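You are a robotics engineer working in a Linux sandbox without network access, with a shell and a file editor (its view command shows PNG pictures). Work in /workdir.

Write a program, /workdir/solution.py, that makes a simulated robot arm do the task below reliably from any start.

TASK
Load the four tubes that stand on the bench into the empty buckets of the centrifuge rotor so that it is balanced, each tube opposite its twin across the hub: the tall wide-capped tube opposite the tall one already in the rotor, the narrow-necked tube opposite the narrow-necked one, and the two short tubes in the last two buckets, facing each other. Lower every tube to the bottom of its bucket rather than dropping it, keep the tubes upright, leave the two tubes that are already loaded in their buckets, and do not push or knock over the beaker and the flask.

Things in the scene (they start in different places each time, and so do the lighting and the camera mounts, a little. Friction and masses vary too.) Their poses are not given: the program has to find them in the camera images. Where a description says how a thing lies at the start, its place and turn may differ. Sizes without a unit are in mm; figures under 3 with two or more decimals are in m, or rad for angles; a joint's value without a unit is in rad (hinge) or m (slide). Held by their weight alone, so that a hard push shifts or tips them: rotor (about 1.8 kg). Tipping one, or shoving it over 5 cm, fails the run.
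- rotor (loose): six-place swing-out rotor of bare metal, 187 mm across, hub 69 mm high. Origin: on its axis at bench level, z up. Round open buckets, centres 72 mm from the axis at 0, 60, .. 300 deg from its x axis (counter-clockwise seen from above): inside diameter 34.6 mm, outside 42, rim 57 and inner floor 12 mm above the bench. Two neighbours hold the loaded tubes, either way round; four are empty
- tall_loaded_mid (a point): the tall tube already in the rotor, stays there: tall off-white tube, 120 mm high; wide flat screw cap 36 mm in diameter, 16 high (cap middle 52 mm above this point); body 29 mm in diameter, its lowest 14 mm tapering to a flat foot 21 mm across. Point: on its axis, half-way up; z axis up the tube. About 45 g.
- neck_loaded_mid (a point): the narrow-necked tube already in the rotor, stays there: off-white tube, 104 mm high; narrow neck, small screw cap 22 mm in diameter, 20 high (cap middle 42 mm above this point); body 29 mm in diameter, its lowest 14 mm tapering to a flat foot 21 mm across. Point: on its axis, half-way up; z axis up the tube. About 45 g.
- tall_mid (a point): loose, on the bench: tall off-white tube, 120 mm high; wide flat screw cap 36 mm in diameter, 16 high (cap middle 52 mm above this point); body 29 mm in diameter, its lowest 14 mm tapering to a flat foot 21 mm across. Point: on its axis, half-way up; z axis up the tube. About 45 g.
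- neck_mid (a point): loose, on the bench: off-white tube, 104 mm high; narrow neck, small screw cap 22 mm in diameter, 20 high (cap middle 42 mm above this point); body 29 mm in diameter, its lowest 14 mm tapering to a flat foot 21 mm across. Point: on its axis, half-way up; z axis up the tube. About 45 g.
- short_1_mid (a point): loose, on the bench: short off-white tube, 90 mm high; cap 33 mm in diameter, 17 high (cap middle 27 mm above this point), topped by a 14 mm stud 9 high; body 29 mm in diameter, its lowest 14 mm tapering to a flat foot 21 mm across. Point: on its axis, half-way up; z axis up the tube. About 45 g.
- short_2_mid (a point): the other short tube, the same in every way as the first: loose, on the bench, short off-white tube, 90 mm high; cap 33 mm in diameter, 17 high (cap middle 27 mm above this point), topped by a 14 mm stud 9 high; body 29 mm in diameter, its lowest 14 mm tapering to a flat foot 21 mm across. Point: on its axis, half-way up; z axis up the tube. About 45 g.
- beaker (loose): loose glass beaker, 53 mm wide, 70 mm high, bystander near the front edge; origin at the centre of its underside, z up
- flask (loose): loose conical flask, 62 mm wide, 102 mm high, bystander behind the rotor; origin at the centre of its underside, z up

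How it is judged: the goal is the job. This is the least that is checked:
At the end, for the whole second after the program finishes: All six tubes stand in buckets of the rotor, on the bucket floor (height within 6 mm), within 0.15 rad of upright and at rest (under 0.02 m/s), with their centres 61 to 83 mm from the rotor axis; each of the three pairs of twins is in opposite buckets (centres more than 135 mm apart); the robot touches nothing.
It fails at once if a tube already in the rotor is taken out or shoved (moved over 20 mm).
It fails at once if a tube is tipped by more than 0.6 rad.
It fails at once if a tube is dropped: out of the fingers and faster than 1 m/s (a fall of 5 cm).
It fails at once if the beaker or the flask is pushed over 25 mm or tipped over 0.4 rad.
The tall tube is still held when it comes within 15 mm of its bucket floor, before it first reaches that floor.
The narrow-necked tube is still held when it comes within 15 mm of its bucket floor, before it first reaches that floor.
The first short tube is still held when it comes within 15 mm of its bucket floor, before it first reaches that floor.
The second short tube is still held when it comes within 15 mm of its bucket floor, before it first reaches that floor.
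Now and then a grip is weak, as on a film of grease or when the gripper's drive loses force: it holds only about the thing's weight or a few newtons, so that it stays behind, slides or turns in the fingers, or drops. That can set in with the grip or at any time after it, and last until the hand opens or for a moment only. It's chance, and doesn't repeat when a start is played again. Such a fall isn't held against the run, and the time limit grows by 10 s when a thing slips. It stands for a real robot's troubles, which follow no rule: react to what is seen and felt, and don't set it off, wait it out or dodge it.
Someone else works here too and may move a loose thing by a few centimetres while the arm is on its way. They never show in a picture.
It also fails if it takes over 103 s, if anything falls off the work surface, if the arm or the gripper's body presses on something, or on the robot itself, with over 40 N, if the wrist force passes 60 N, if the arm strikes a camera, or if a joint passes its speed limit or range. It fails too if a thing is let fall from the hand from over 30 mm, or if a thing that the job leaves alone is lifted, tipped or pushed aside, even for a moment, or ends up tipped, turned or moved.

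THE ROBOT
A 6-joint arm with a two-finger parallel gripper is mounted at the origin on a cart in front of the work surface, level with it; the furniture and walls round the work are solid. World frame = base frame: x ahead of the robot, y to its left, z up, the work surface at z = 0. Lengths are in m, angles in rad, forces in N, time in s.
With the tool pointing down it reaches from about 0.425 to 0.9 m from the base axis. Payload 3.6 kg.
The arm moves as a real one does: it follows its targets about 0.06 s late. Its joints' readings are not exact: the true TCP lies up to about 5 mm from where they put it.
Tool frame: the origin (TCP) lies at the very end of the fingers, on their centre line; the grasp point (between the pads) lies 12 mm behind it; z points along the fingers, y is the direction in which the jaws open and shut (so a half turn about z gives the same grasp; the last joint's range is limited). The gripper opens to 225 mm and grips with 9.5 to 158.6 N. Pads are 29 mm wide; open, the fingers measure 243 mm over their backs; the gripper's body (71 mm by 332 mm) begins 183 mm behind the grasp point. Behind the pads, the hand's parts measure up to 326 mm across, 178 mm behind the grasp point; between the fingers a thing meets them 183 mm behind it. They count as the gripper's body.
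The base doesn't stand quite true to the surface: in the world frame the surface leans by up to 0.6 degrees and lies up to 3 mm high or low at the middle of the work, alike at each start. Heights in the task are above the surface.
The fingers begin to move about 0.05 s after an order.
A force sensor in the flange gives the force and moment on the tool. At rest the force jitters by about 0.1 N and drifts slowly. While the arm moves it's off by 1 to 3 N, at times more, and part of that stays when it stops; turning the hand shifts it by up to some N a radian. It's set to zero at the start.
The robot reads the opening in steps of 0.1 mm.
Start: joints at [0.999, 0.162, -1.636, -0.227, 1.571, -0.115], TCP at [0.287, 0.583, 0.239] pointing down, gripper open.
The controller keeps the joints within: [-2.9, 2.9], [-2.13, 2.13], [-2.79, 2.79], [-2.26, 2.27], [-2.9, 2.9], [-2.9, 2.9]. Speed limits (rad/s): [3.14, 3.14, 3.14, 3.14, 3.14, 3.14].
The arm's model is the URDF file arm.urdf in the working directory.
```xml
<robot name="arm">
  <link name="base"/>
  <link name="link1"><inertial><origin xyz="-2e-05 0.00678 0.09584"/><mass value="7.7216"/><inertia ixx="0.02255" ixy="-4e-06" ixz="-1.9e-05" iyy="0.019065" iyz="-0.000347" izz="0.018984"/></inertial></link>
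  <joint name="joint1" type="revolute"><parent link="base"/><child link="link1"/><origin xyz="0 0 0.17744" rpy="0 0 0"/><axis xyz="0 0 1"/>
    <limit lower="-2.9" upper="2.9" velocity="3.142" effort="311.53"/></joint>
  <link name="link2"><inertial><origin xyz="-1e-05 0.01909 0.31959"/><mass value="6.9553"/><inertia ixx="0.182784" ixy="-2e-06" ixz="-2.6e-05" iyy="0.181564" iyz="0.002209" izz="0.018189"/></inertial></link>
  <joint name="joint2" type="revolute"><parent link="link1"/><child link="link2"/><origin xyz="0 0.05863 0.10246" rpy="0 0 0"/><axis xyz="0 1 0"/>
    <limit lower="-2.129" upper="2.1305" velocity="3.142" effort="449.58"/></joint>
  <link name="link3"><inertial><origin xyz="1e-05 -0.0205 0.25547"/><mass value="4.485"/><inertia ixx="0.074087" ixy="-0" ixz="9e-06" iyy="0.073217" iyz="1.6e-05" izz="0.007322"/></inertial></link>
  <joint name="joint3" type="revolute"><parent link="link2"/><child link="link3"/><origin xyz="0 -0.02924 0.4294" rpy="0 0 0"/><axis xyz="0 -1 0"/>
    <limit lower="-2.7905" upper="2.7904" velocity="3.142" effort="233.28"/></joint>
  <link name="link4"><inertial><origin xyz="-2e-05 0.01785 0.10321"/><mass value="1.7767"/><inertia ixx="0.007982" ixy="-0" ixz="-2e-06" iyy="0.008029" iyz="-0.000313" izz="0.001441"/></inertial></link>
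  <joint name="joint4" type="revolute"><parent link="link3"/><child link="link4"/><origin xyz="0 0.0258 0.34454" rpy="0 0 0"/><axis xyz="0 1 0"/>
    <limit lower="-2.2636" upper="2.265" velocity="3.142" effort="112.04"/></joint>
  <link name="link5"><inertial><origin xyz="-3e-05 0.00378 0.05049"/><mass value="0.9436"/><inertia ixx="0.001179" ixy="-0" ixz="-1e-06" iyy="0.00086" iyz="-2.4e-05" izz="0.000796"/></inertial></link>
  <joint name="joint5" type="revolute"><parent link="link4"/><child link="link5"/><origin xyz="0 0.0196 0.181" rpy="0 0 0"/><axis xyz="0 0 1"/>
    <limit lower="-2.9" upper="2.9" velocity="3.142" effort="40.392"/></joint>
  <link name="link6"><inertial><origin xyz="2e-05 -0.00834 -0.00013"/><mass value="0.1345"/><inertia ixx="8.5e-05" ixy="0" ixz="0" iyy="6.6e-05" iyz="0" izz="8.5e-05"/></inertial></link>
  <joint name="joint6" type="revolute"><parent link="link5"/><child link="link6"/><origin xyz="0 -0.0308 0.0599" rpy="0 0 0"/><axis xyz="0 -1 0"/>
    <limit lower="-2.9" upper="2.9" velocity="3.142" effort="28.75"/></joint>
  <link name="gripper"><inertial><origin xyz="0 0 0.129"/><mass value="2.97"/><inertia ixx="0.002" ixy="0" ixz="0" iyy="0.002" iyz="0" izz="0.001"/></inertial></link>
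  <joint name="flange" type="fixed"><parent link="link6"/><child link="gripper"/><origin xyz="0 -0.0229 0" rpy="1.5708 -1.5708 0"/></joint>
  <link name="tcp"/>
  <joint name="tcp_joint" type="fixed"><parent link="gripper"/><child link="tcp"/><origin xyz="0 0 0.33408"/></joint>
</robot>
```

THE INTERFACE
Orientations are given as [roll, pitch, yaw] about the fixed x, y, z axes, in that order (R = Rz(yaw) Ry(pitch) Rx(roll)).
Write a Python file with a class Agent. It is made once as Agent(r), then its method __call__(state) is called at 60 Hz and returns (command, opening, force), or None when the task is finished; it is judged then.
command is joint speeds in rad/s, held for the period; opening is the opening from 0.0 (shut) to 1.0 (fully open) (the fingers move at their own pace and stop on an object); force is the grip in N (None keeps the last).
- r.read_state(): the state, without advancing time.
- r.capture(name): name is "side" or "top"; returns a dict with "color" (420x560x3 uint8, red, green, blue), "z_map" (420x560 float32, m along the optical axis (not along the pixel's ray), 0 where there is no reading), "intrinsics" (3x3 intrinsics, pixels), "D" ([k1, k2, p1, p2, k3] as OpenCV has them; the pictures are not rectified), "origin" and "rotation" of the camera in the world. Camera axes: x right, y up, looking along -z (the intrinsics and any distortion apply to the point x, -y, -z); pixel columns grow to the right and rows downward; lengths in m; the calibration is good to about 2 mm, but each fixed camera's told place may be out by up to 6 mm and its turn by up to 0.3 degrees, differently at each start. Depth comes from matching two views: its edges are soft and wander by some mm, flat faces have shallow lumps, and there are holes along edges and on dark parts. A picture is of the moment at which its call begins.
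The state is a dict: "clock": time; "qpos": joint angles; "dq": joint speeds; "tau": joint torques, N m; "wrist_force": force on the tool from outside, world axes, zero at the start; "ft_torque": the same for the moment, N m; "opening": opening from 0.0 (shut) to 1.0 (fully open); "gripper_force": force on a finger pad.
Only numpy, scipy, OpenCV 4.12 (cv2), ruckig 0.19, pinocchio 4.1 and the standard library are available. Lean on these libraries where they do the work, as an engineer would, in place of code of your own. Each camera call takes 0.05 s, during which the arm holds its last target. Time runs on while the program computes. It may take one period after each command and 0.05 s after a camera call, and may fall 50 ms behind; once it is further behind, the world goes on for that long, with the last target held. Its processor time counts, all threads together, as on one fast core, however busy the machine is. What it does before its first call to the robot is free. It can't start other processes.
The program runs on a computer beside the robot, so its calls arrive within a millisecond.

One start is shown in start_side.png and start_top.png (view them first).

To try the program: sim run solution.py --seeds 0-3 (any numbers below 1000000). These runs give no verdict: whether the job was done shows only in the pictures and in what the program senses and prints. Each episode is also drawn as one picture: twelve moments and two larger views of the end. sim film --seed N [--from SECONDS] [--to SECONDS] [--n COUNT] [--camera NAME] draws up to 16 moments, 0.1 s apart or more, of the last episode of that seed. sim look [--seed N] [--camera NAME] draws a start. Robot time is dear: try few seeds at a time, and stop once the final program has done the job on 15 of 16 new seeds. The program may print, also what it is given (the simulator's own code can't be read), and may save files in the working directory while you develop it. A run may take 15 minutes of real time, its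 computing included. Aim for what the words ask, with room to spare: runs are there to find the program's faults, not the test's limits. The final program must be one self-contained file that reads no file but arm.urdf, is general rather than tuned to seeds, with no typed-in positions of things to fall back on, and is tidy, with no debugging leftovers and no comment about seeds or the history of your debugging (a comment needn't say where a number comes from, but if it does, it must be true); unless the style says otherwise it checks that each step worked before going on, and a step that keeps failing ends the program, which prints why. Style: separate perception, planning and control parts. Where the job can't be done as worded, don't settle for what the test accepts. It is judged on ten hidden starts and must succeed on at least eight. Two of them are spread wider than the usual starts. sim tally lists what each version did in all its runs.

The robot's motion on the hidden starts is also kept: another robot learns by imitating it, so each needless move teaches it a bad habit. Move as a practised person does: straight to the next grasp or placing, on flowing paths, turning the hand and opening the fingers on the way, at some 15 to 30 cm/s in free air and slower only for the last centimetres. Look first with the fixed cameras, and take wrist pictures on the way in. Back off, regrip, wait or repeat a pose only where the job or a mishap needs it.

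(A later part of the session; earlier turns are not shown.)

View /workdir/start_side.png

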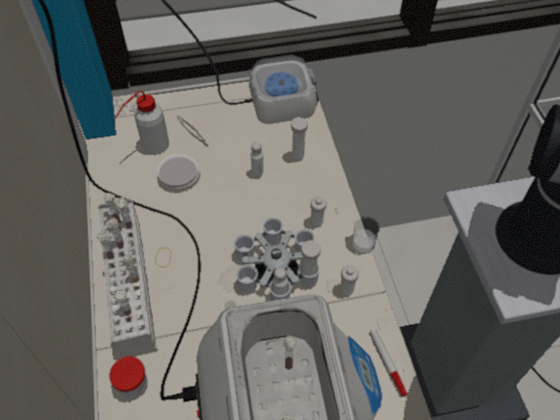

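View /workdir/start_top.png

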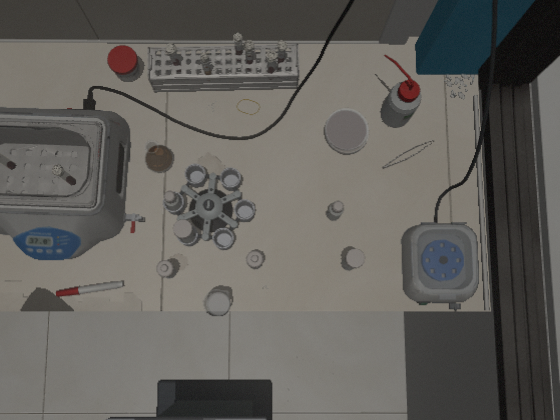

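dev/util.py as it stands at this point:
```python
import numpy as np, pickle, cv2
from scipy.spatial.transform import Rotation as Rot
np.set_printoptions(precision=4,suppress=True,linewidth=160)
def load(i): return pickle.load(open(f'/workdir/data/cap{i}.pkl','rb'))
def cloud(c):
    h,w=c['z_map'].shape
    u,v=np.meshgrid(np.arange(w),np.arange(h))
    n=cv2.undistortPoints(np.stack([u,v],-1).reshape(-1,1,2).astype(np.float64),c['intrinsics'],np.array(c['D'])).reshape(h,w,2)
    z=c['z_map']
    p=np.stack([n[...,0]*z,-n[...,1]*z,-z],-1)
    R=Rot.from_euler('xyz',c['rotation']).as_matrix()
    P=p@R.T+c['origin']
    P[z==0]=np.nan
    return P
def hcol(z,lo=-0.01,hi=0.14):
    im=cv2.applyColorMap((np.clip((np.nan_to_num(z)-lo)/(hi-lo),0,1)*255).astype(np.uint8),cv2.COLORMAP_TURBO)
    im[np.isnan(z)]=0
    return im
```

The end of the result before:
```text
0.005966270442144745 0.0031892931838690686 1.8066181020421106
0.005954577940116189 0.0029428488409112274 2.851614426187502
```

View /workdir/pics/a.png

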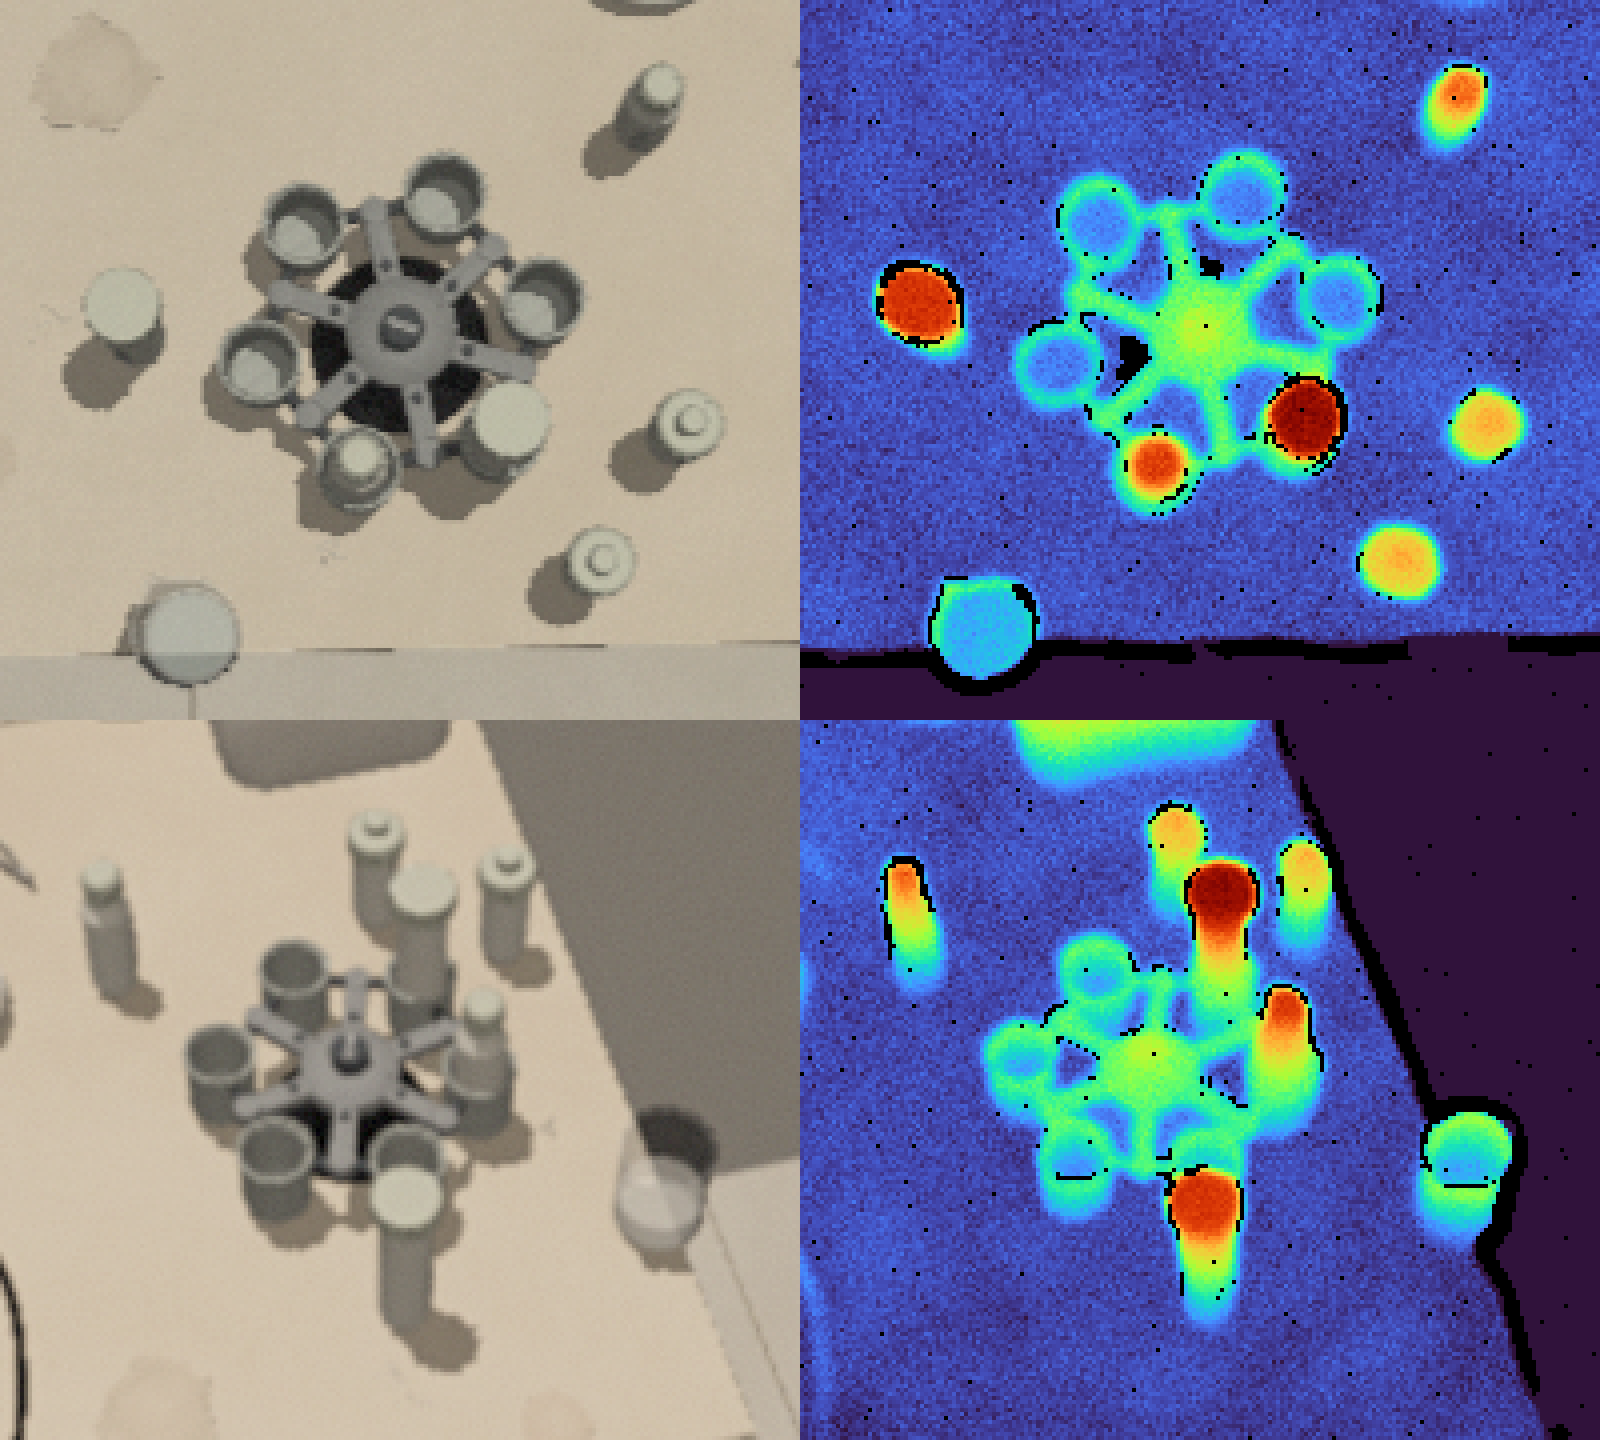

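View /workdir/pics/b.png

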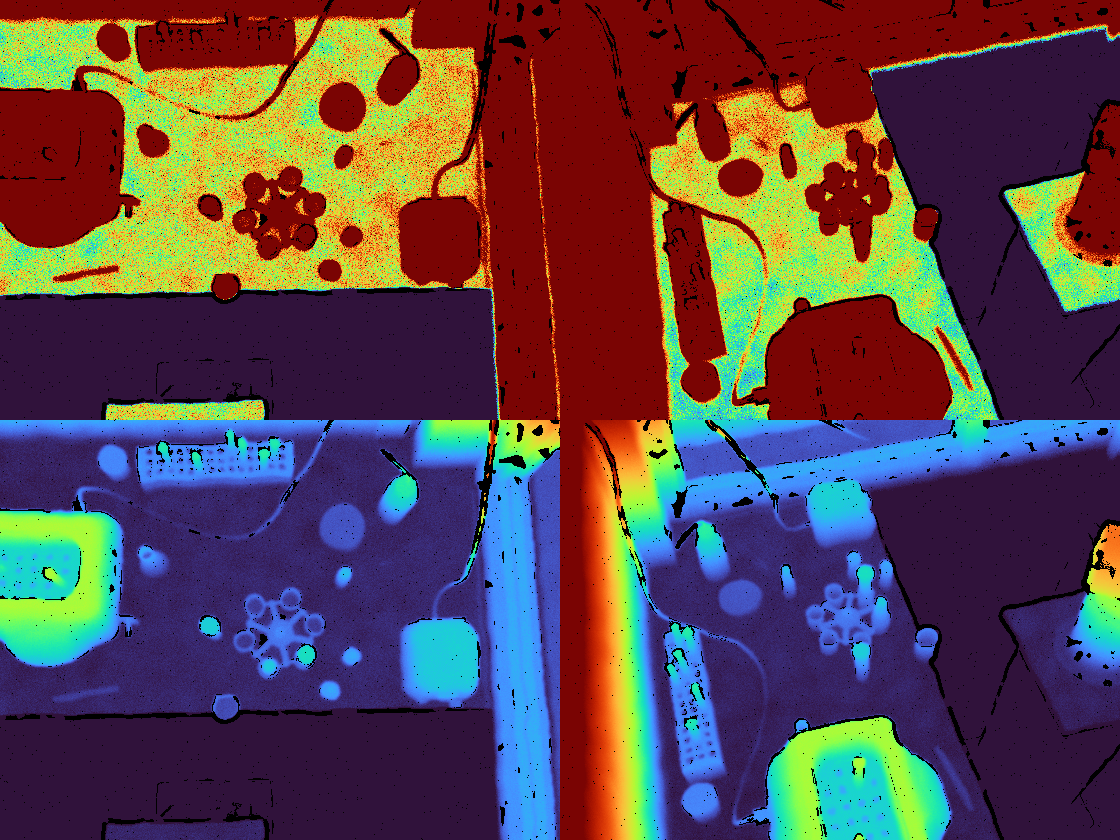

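```bash
cd /workdir && cat > dev/probe.py <<'E'
import numpy as np, pickle, os, time, pinocchio as pin
from scipy.spatial.transform import Rotation as Rot
class Agent:
    def __init__(s, r):
        s.r=r; s.m=pin.buildModelFromUrdf('arm.urdf'); s.d=s.m.createData(); s.f=s.m.getFrameId('tcp')
        s.g=s.run(); s.log=[]; s.caps=[]; s.op=1.0
    def fk(s,q):
        pin.framesForwardKinematics(s.m,s.d,q); return s.d.oMf[s.f].copy()
    def ik(s,p,yaw,q):
        R=Rot.from_euler('xyz',[np.pi,0,yaw]).as_matrix(); q=q.copy()
        for _ in range(100):
            T=s.fk(q); e=np.r_[p-T.translation,pin.log3(R@T.rotation.T)]
            J=pin.computeFrameJacobian(s.m,s.d,q,s.f,pin.LOCAL_WORLD_ALIGNED)
            dq=np.linalg.solve(J,e); q+=dq*min(1,0.2/max(np.abs(dq).max(),1e-9))
        return q
    def move(s,p,yaw,T,capat=None):
        q0=s.q.copy(); q1=s.ik(np.array(p),yaw,q0); n=int(T*60); print(q1)
        for i in range(1,n+1):
            u=i/n; q=q0+(q1-q0)*(10*u**3-15*u**4+6*u**5)
            if capat==i: s.r.capture('top')
            v=(q-s.q)*60; s.q=q; yield v
        for i in range(20): yield np.zeros(6)
    def cap(s):
        s.caps.append({'state':s.r.read_state(),'top':[s.r.capture('top')],'side':[s.r.capture('side')]})
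    def run(s):
        s.q=s.st['qpos'].copy(); print(Rot.from_matrix(s.fk(s.q).rotation).as_euler('xyz'))
        s.cap()
        s.op=0.3
        yield from s.move([0.5,0.15,0.28],np.pi/2,2.5,70); s.cap()
        yield from s.move([0.55,-0.05,0.17],np.pi/2,1.5); s.cap()
        yield from s.move([0.55,-0.25,0.17],np.pi/2,1.5); s.cap()
        s.op=0.0
        yield from s.move([0.6,-0.15,0.17],np.pi*0.75,1.5); s.cap()
        s.op=0.3
        yield from s.move([0.5,-0.15,0.17],np.pi,1.5); s.cap()
        pickle.dump((s.log,s.caps),open('data/probe.pkl','wb'))
    def __call__(s, st):
        s.st=st
        try: v=next(s.g)
        except StopIteration: return None
        s.log.append((st,s.q.copy(),s.op))
        return v,s.op,20.
E
sim run dev/probe.py --seeds 1; ls pics
```

```text
seed 1: ran (12.12 s)
  peaks (forces smoothed over 0.04 s; joint_speed as a share of its limit): {'wrist_N': 11.14, 'joint_speed': 0.31}
  printed:
    [-3.14148016e+00  9.19110650e-04  1.11399158e+00]
    [ 0.14769046 -0.15642432 -1.83271072 -0.1054937   1.57079579 -1.42310954]
    [-0.22650072 -0.00735724 -2.03346667 -0.45531669  1.57079715 -1.79730072]
    [-0.55073934  0.11172407 -1.90578892 -0.4467198   1.57079825 -2.12153934]
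    [-0.36620391  0.14363858 -1.86826508 -0.44110882  1.57079968 -2.72240207]
    [-0.43522353 -0.08014032 -2.10183433 -0.45089613  1.57079966 -3.57681986]
seed 1 drawn, picture: /workdir/pics/film_9_1.png
1 run
a.png
all_side.png
all_top.png
b.png
film_9_1.png
```

```bash
cd /workdir && cat > dev/v3.py <<'E'
from util import *
log,caps=pickle.load(open('/workdir/data/probe.pkl','rb'))
cv2.imwrite('/workdir/pics/a.png',np.vstack([np.hstack([caps[k*3+j][n][0]['color'][...,::-1] for j in range(3)]) for k in range(2) for n in ('top','side')]))
for st,q,op in log[:90]: print(round(st['clock'],3),q[0].round(4),st['qpos'][0].round(4),st['dq'][0].round(3),round(st['opening'],3),st['wrist_force'])
E
python3 dev/v3.py
```

View /workdir/pics/film_9_1.png

View /workdir/pics/a.png

```text
0.0 0.9987 0.9987 -0.0 1.0 [0. 0. 0.]
0.117 0.9987 0.9987 0.0 1.0 [0.2298 0.0546 0.0642]
0.133 0.9986 0.9987 0.0 1.0 [-0.0378  0.1305  0.2485]
0.15 0.9985 0.9987 -0.0 1.0 [0.0291 0.091  0.2664]
0.167 0.9984 0.9987 -0.001 0.998 [-0.2329  0.3209  0.1144]
0.183 0.9982 0.9987 0.0 0.993 [-0.1024  0.2988  0.4049]
0.2 0.9979 0.9987 0.0 0.987 [-0.2954  0.0602  0.1206]
0.217 0.9975 0.9987 0.001 0.98 [-0.2131  0.1684  0.3512]
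0.233 0.997 0.9987 -0.0 0.971 [-0.1728 -0.0614  0.3548]
0.25 0.9964 0.9987 0.001 0.963 [-0.2737  0.1894 -0.019 ]
0.267 0.9957 0.9987 0.0 0.954 [-0.3111  0.232   0.1656]
0.283 0.9948 0.9987 -0.001 0.944 [-0.3093  0.2097  0.2673]
0.3 0.9939 0.9986 -0.014 0.935 [-1.9672  0.8464  0.4489]
0.317 0.9927 0.9982 -0.025 0.925 [-1.4327  0.9196  0.7133]
0.333 0.9914 0.9977 -0.037 0.916 [-1.3671  0.6128  0.4504]
0.35 0.99 0.997 -0.048 0.906 [-1.3162  1.1383  0.7371]
0.367 0.9883 0.9961 -0.058 0.896 [-1.3553  0.8766  0.0322]
0.383 0.9865 0.9951 -0.069 0.886 [-1.6784  0.6448 -0.3573]
0.4 0.9845 0.9938 -0.081 0.876 [-0.7299  2.1414 -0.7209]
0.417 0.9823 0.9923 -0.092 0.866 [-1.6872  2.0008 -1.5662]
0.433 0.98 0.9907 -0.104 0.856 [-1.4245  1.9515 -0.4281]
0.45 0.9774 0.9889 -0.115 0.846 [-1.8437  1.7052 -0.5371]
0.467 0.9746 0.9868 -0.128 0.836 [-1.2059  2.0868 -0.0203]
0.483 0.9717 0.9846 -0.14 0.826 [-0.2506  3.2097  1.4566]
0.5 0.9685 0.9822 -0.152 0.816 [-1.1544  2.7074  1.2598]
0.517 0.9651 0.9795 -0.163 0.806 [-2.3734  2.1884  1.141 ]
0.533 0.9615 0.9767 -0.175 0.796 [-2.1176  3.0601  1.5632]
0.55 0.9577 0.9737 -0.189 0.786 [-0.7877  2.6648  1.4796]
0.567 0.9537 0.9704 -0.201 0.776 [-0.2201  2.6442  1.7324]
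0.583 0.9494 0.967 -0.212 0.766 [-0.7387  2.8735  0.4295]
0.6 0.9449 0.9633 -0.223 0.756 [-1.0222  1.7741 -0.326 ]
0.617 0.9403 0.9595 -0.236 0.746 [-1.4812  2.0001 -0.4258]
0.633 0.9354 0.9555 -0.248 0.736 [-1.6227  2.2079 -0.8875]
0.65 0.9302 0.9512 -0.26 0.726 [-1.023   2.339  -0.8814]
0.667 0.9249 0.9468 -0.273 0.716 [-1.5482  2.2707 -1.0563]
0.683 0.9193 0.9422 -0.286 0.706 [-1.1655  2.4756 -0.985 ]
0.7 0.9136 0.9373 -0.298 0.696 [-1.145   1.6051 -1.4477]
0.717 0.9076 0.9322 -0.31 0.686 [-1.1388  1.9163 -1.5006]
0.733 0.9014 0.9269 -0.324 0.676 [-1.9284  2.6367 -1.6795]
0.75 0.895 0.9214 -0.336 0.666 [-0.9056  2.924  -1.9706]
0.767 0.8884 0.9157 -0.35 0.656 [-0.5027  3.0397 -0.4208]
0.783 0.8816 0.9098 -0.361 0.646 [-1.0009  2.577  -0.7269]
0.8 0.8745 0.9037 -0.374 0.636 [-1.2972  1.4148  0.1449]
0.817 0.8673 0.8973 -0.386 0.626 [-1.0379  3.3343 -0.7016]
0.833 0.8599 0.8908 -0.399 0.616 [-1.3974  2.0584  0.3909]
0.85 0.8523 0.884 -0.41 0.606 [-1.4267  1.5011 -0.0079]
0.867 0.8445 0.877 -0.423 0.596 [-1.1465  2.552  -0.7193]
0.883 0.8366 0.8699 -0.435 0.586 [-1.1485  2.5212 -0.1187]
0.9 0.8284 0.8625 -0.446 0.576 [-0.554   2.8641  0.3943]
0.917 0.8201 0.855 -0.457 0.566 [-1.5147  2.7441 -0.2596]
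0.933 0.8116 0.8472 -0.469 0.556 [-1.7332  2.4476 -0.5781]
0.95 0.803 0.8393 -0.48 0.546 [-0.3242  2.6746  0.0832]
0.967 0.7941 0.8312 -0.49 0.536 [ 0.3901  2.5439 -0.0076]
0.983 0.7852 0.823 -0.501 0.526 [0.2369 1.8822 0.3168]
1.0 0.7761 0.8145 -0.511 0.516 [-0.4066  1.5512  1.6122]
1.017 0.7668 0.8059 -0.52 0.506 [0.091  1.2037 0.9232]
1.033 0.7574 0.7972 -0.529 0.496 [-0.7592  1.2097  1.8765]
1.05 0.7479 0.7883 -0.539 0.486 [-1.1237  1.6635  1.2355]
1.067 0.7383 0.7792 -0.548 0.476 [-1.0838  1.946   0.1198]
1.083 0.7286 0.77 -0.557 0.466 [-0.9198  2.4426  1.0299]
1.1 0.7187 0.7607 -0.564 0.456 [-1.0437  2.1234 -0.1996]
1.117 0.7087 0.7512 -0.572 0.446 [-0.4288  1.9846 -0.4229]
1.133 0.6987 0.7416 -0.579 0.436 [-0.7335  2.6458 -0.1443]
1.15 0.6885 0.7319 -0.585 0.426 [-1.0168  1.4899 -1.8471]
1.167 0.6783 0.722 -0.592 0.416 [-0.8205  1.7287 -1.1792]
1.183 0.668 0.7121 -0.598 0.406 [-0.9337  2.1521 -0.4057]
1.2 0.6577 0.7021 -0.604 0.396 [ 0.5746  2.2073 -0.3053]
1.217 0.6472 0.692 -0.609 0.386 [0.6026 2.3248 0.2318]
1.233 0.6367 0.6818 -0.614 0.376 [0.2075 2.815  0.0062]
1.25 0.6262 0.6715 -0.619 0.365 [0.9698 2.0506 0.6381]
1.317 0.6157 0.6411 -0.231 0.326 [ 4.9684 -5.1937  3.1011]
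1.333 0.6051 0.6371 -0.272 0.318 [-3.7955 10.8487  1.6103]
1.35 0.5945 0.6317 -0.371 0.313 [-4.7789 11.0859  0.2352]
1.367 0.5838 0.6248 -0.459 0.309 [-2.7105  9.8198  0.9123]
1.383 0.5732 0.6165 -0.525 0.306 [-0.6061  7.7448  0.2685]
1.4 0.5626 0.6074 -0.569 0.304 [ 0.1588  5.2105 -1.0375]
1.417 0.5519 0.5976 -0.599 0.303 [ 0.9641  3.9492 -0.6871]
1.433 0.5413 0.5875 -0.617 0.302 [ 2.973   4.6266 -1.9127]
1.45 0.5307 0.5771 -0.628 0.302 [ 2.6647  3.5232 -0.7687]
1.467 0.5202 0.5666 -0.634 0.301 [ 2.0431  3.0282 -1.0792]
1.483 0.5096 0.556 -0.637 0.301 [2.188  2.2347 1.3516]
1.5 0.4992 0.5453 -0.638 0.301 [ 1.4292  1.5141 -0.1953]
1.517 0.4887 0.5347 -0.638 0.301 [1.8044 0.6109 0.8634]
1.533 0.4784 0.5241 -0.636 0.3 [1.1229 2.6461 0.7342]
1.55 0.4681 0.5135 -0.633 0.3 [1.6522 2.3518 0.5091]
1.567 0.4578 0.503 -0.63 0.3 [ 1.4512  2.0011 -0.4975]
1.583 0.4477 0.4925 -0.626 0.3 [ 1.2897  2.6266 -1.1067]
1.6 0.4377 0.482 -0.623 0.3 [ 0.9195  3.0234 -1.1343]
1.617 0.4277 0.4717 -0.619 0.3 [ 0.6728  3.4575 -0.8968]
1.633 0.4178 0.4614 -0.613 0.3 [ 0.8224  2.3385 -0.5817]
```

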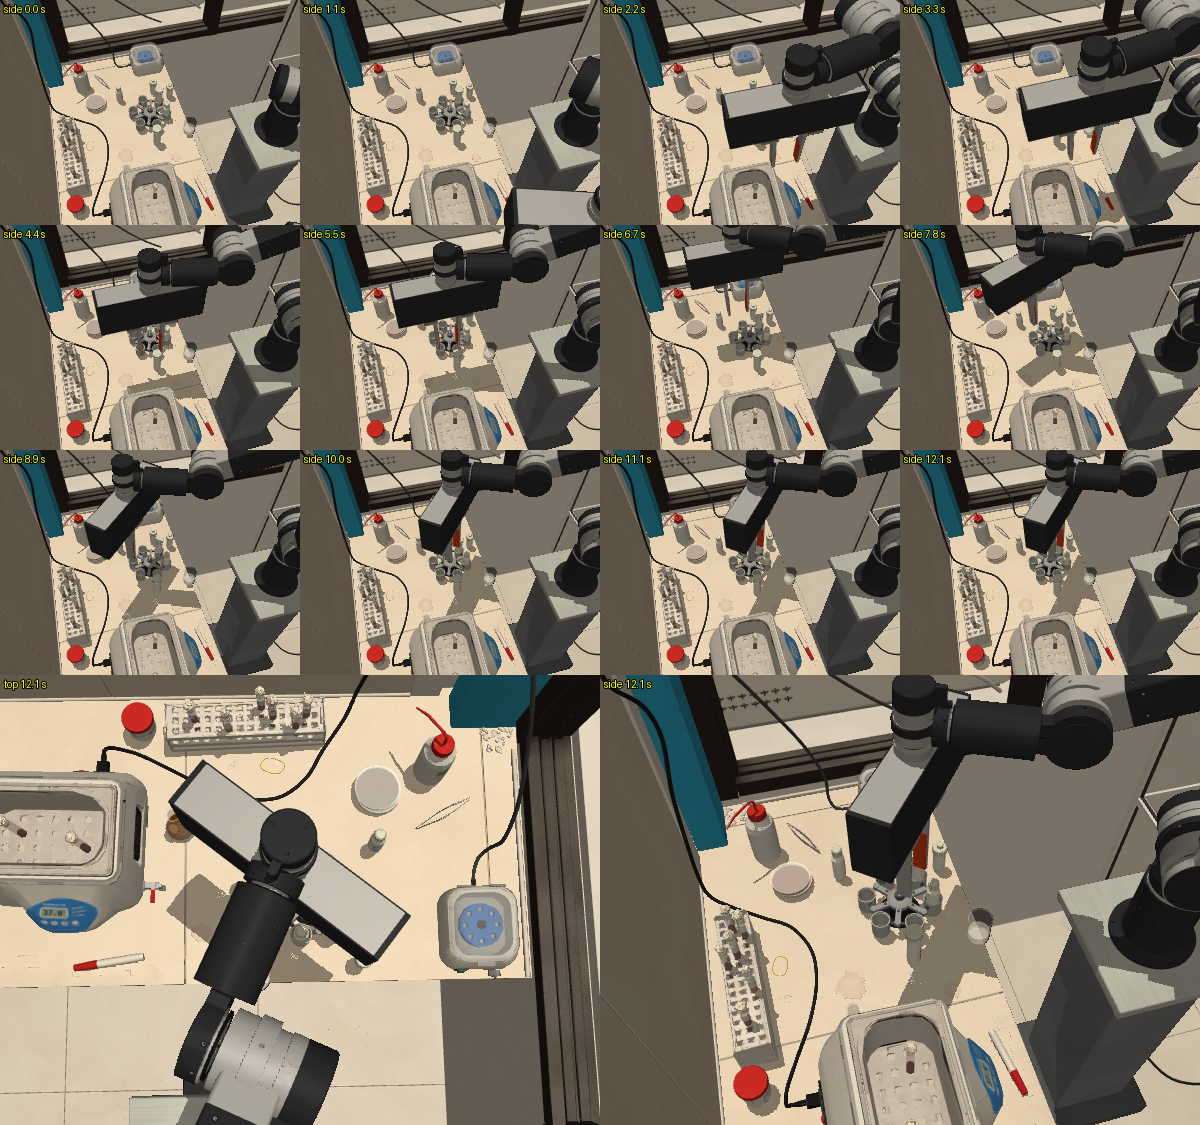

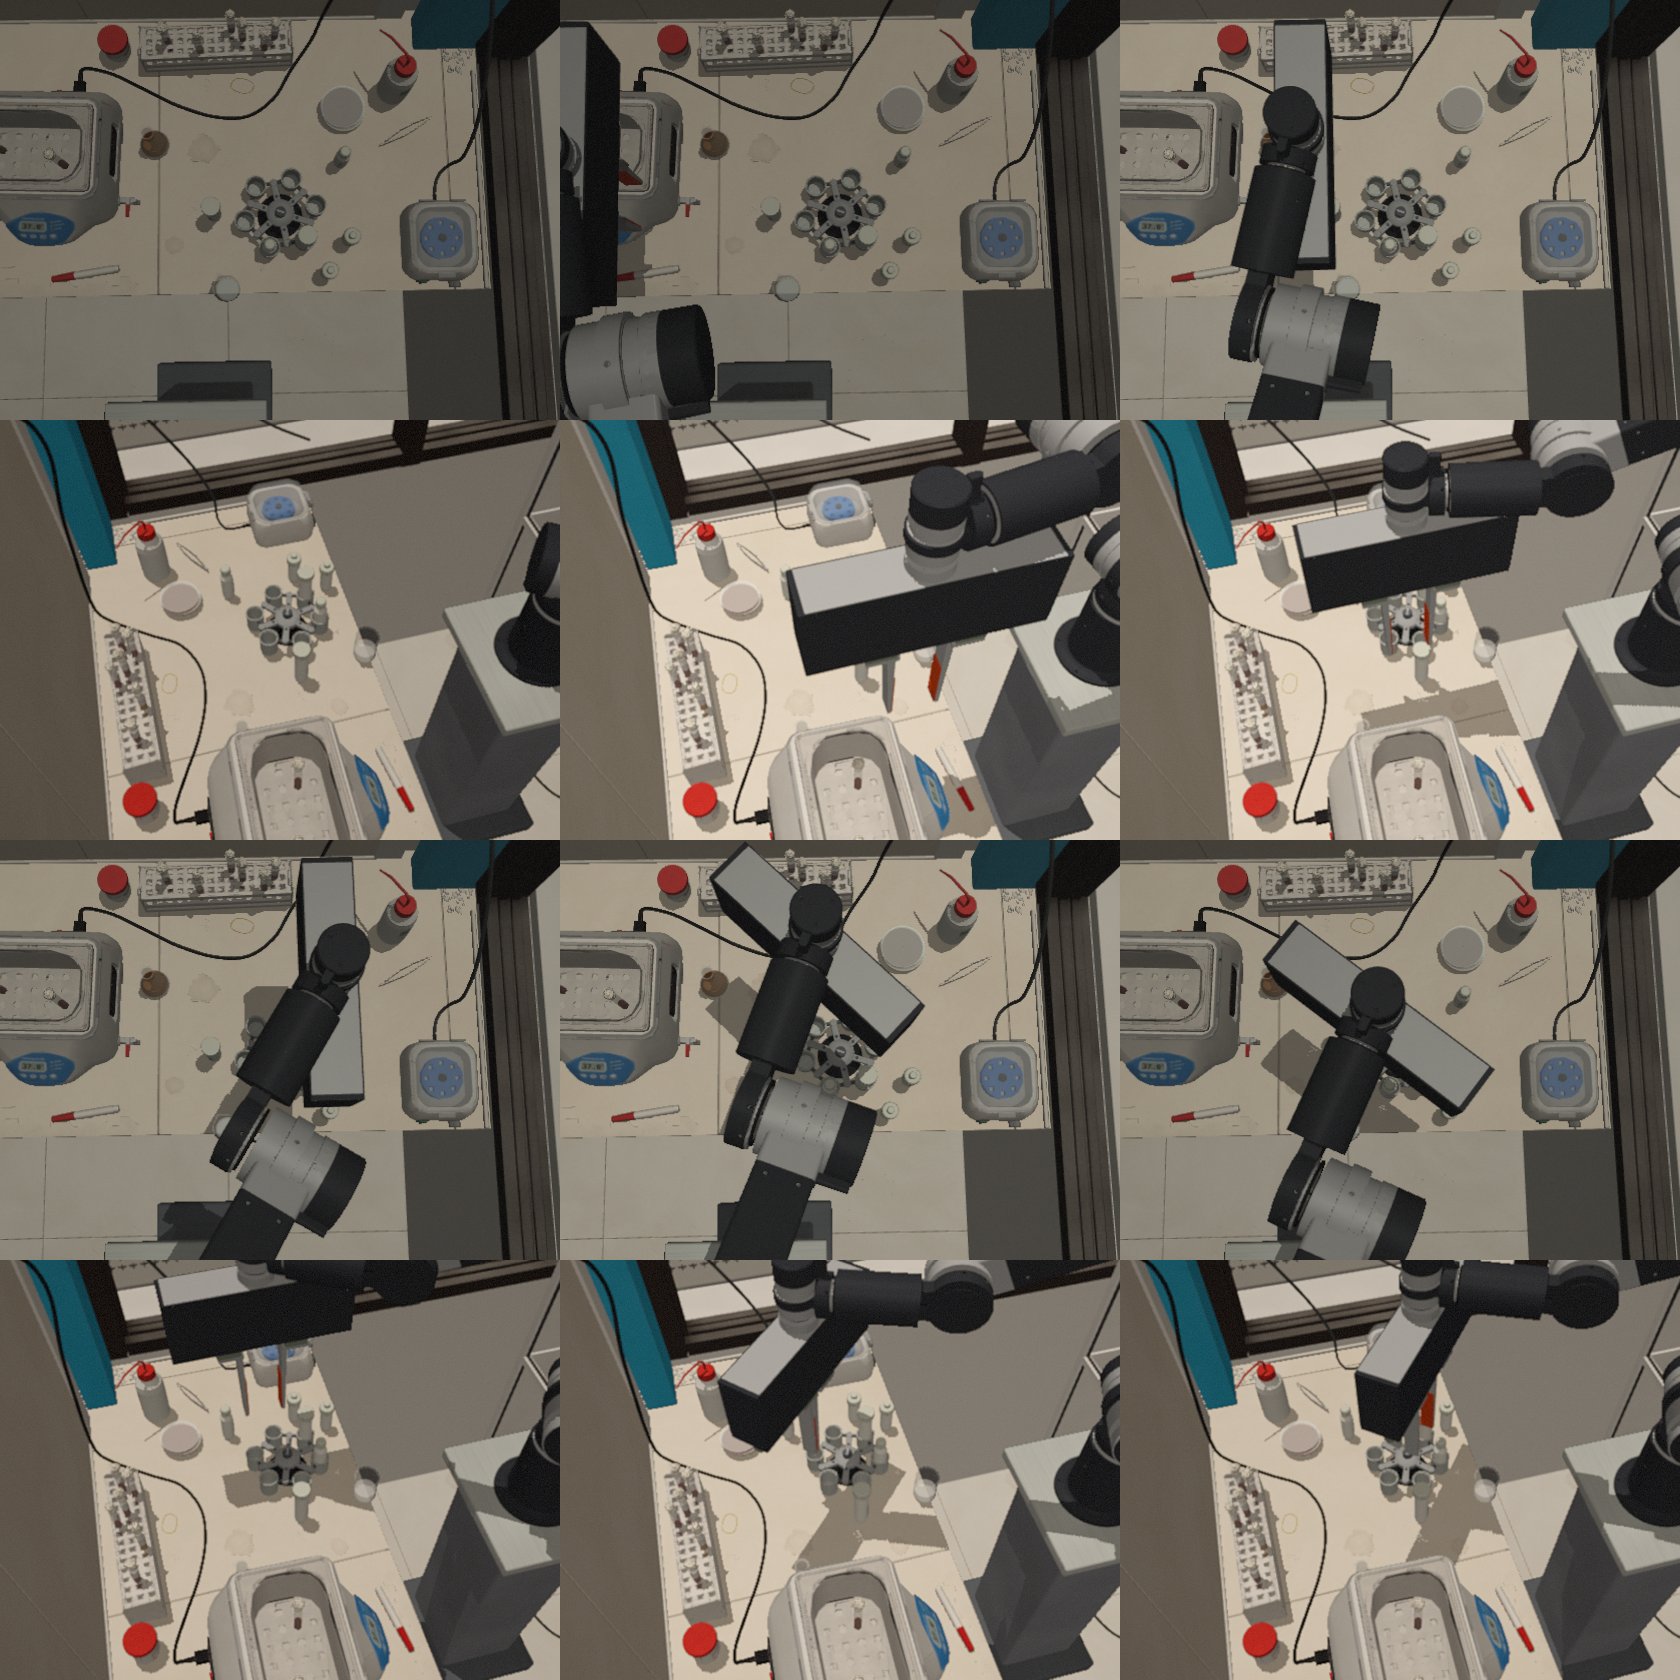

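```bash
cd /workdir && cat >> dev/util.py <<'E'
import pinocchio as pin
_m=pin.buildModelFromUrdf('/workdir/arm.urdf');_d=_m.createData();_f=_m.getFrameId('tcp')
def fk(q):
    pin.framesForwardKinematics(_m,_d,q); return _d.oMf[_f].translation.copy(),_d.oMf[_f].rotation.copy()
def proj(c,P):
    R=Rot.from_euler('xyz',c['rotation']).as_matrix()
    p=(np.atleast_2d(P)-c['origin'])@R
    x=p[:,0]/-p[:,2];y=p[:,1]/p[:,2]
    k=1+c['D'][0]*(x*x+y*y);K=c['intrinsics']
    return np.c_[K[0,0]*x*k+K[0,2],K[1,1]*y*k+K[1,2]]
def scatter(a,b,col,xr,yr,s=2000):
    W=int((xr[1]-xr[0])*s);H=int((yr[1]-yr[0])*s)
    im=np.full((H,W,3),255,np.uint8)
    for g in np.arange(-1,1.001,0.01):
        cc=(170,170,255) if abs(g)<1e-6 else ((190,190,190) if round(g*100)%5==0 else (235,235,235))
        x=int(round((g-xr[0])*s));y=int(round((yr[1]-g)*s))
        cv2.line(im,(x,0),(x,H),cc);cv2.line(im,(0,y),(W,y),cc)
    for x,y,c in zip(a,b,col):
        cv2.circle(im,(int(round((x-xr[0])*s)),int(round((yr[1]-y)*s))),1,tuple(int(k) for k in c),-1)
    return im
E
cat > dev/v4.py <<'E'
from util import *
log,caps=pickle.load(open('/workdir/data/probe.pkl','rb'))
rows=[]
for k in (1,2,3,5):
    c=caps[k]['side'][0];p,R=fk(caps[k]['state']['qpos'])
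    u,v=proj(c,p-R[:,2]*0.06)[0].astype(int)
    sl=np.s_[v-60:v+50,u-50:u+50]
    P=cloud(c)
    a=cv2.resize(c['color'][sl][...,::-1],None,fx=4,fy=4,interpolation=cv2.INTER_CUBIC)
    b=cv2.resize(hcol(P[sl][...,2],p[2]-0.1,p[2]+0.2),None,fx=4,fy=4,interpolation=cv2.INTER_NEAREST)
    rows.append(np.vstack([a,b]))
cv2.imwrite('/workdir/pics/a.png',np.hstack(rows))
rows=[]
for k,n in ((1,'side'),(2,'side'),(3,'top')):
    c=caps[k][n][0];p,R=fk(caps[k]['state']['qpos'])
    L=((cloud(c)-p)@R).reshape(-1,3);col=c['color'].reshape(-1,3)[:,::-1]
    m=(np.abs(L[:,0])<0.06)&(np.abs(L[:,1])<0.19)&(L[:,2]<0.02)&(L[:,2]>-0.4)
    L=L[m];col=col[m]
    rows.append(np.hstack([scatter(L[:,1],-L[:,2],col,(-.19,.19),(-.02,.36),1500),scatter(L[:,0],-L[:,2],col,(-.06,.06),(-.02,.36),1500)]))
cv2.imwrite('/workdir/pics/b.png',np.vstack([np.hstack(rows[:2]),np.hstack([rows[2],rows[2]*0])]))
E
python3 dev/v4.py
```

View /workdir/pics/a.png

View /workdir/pics/b.png

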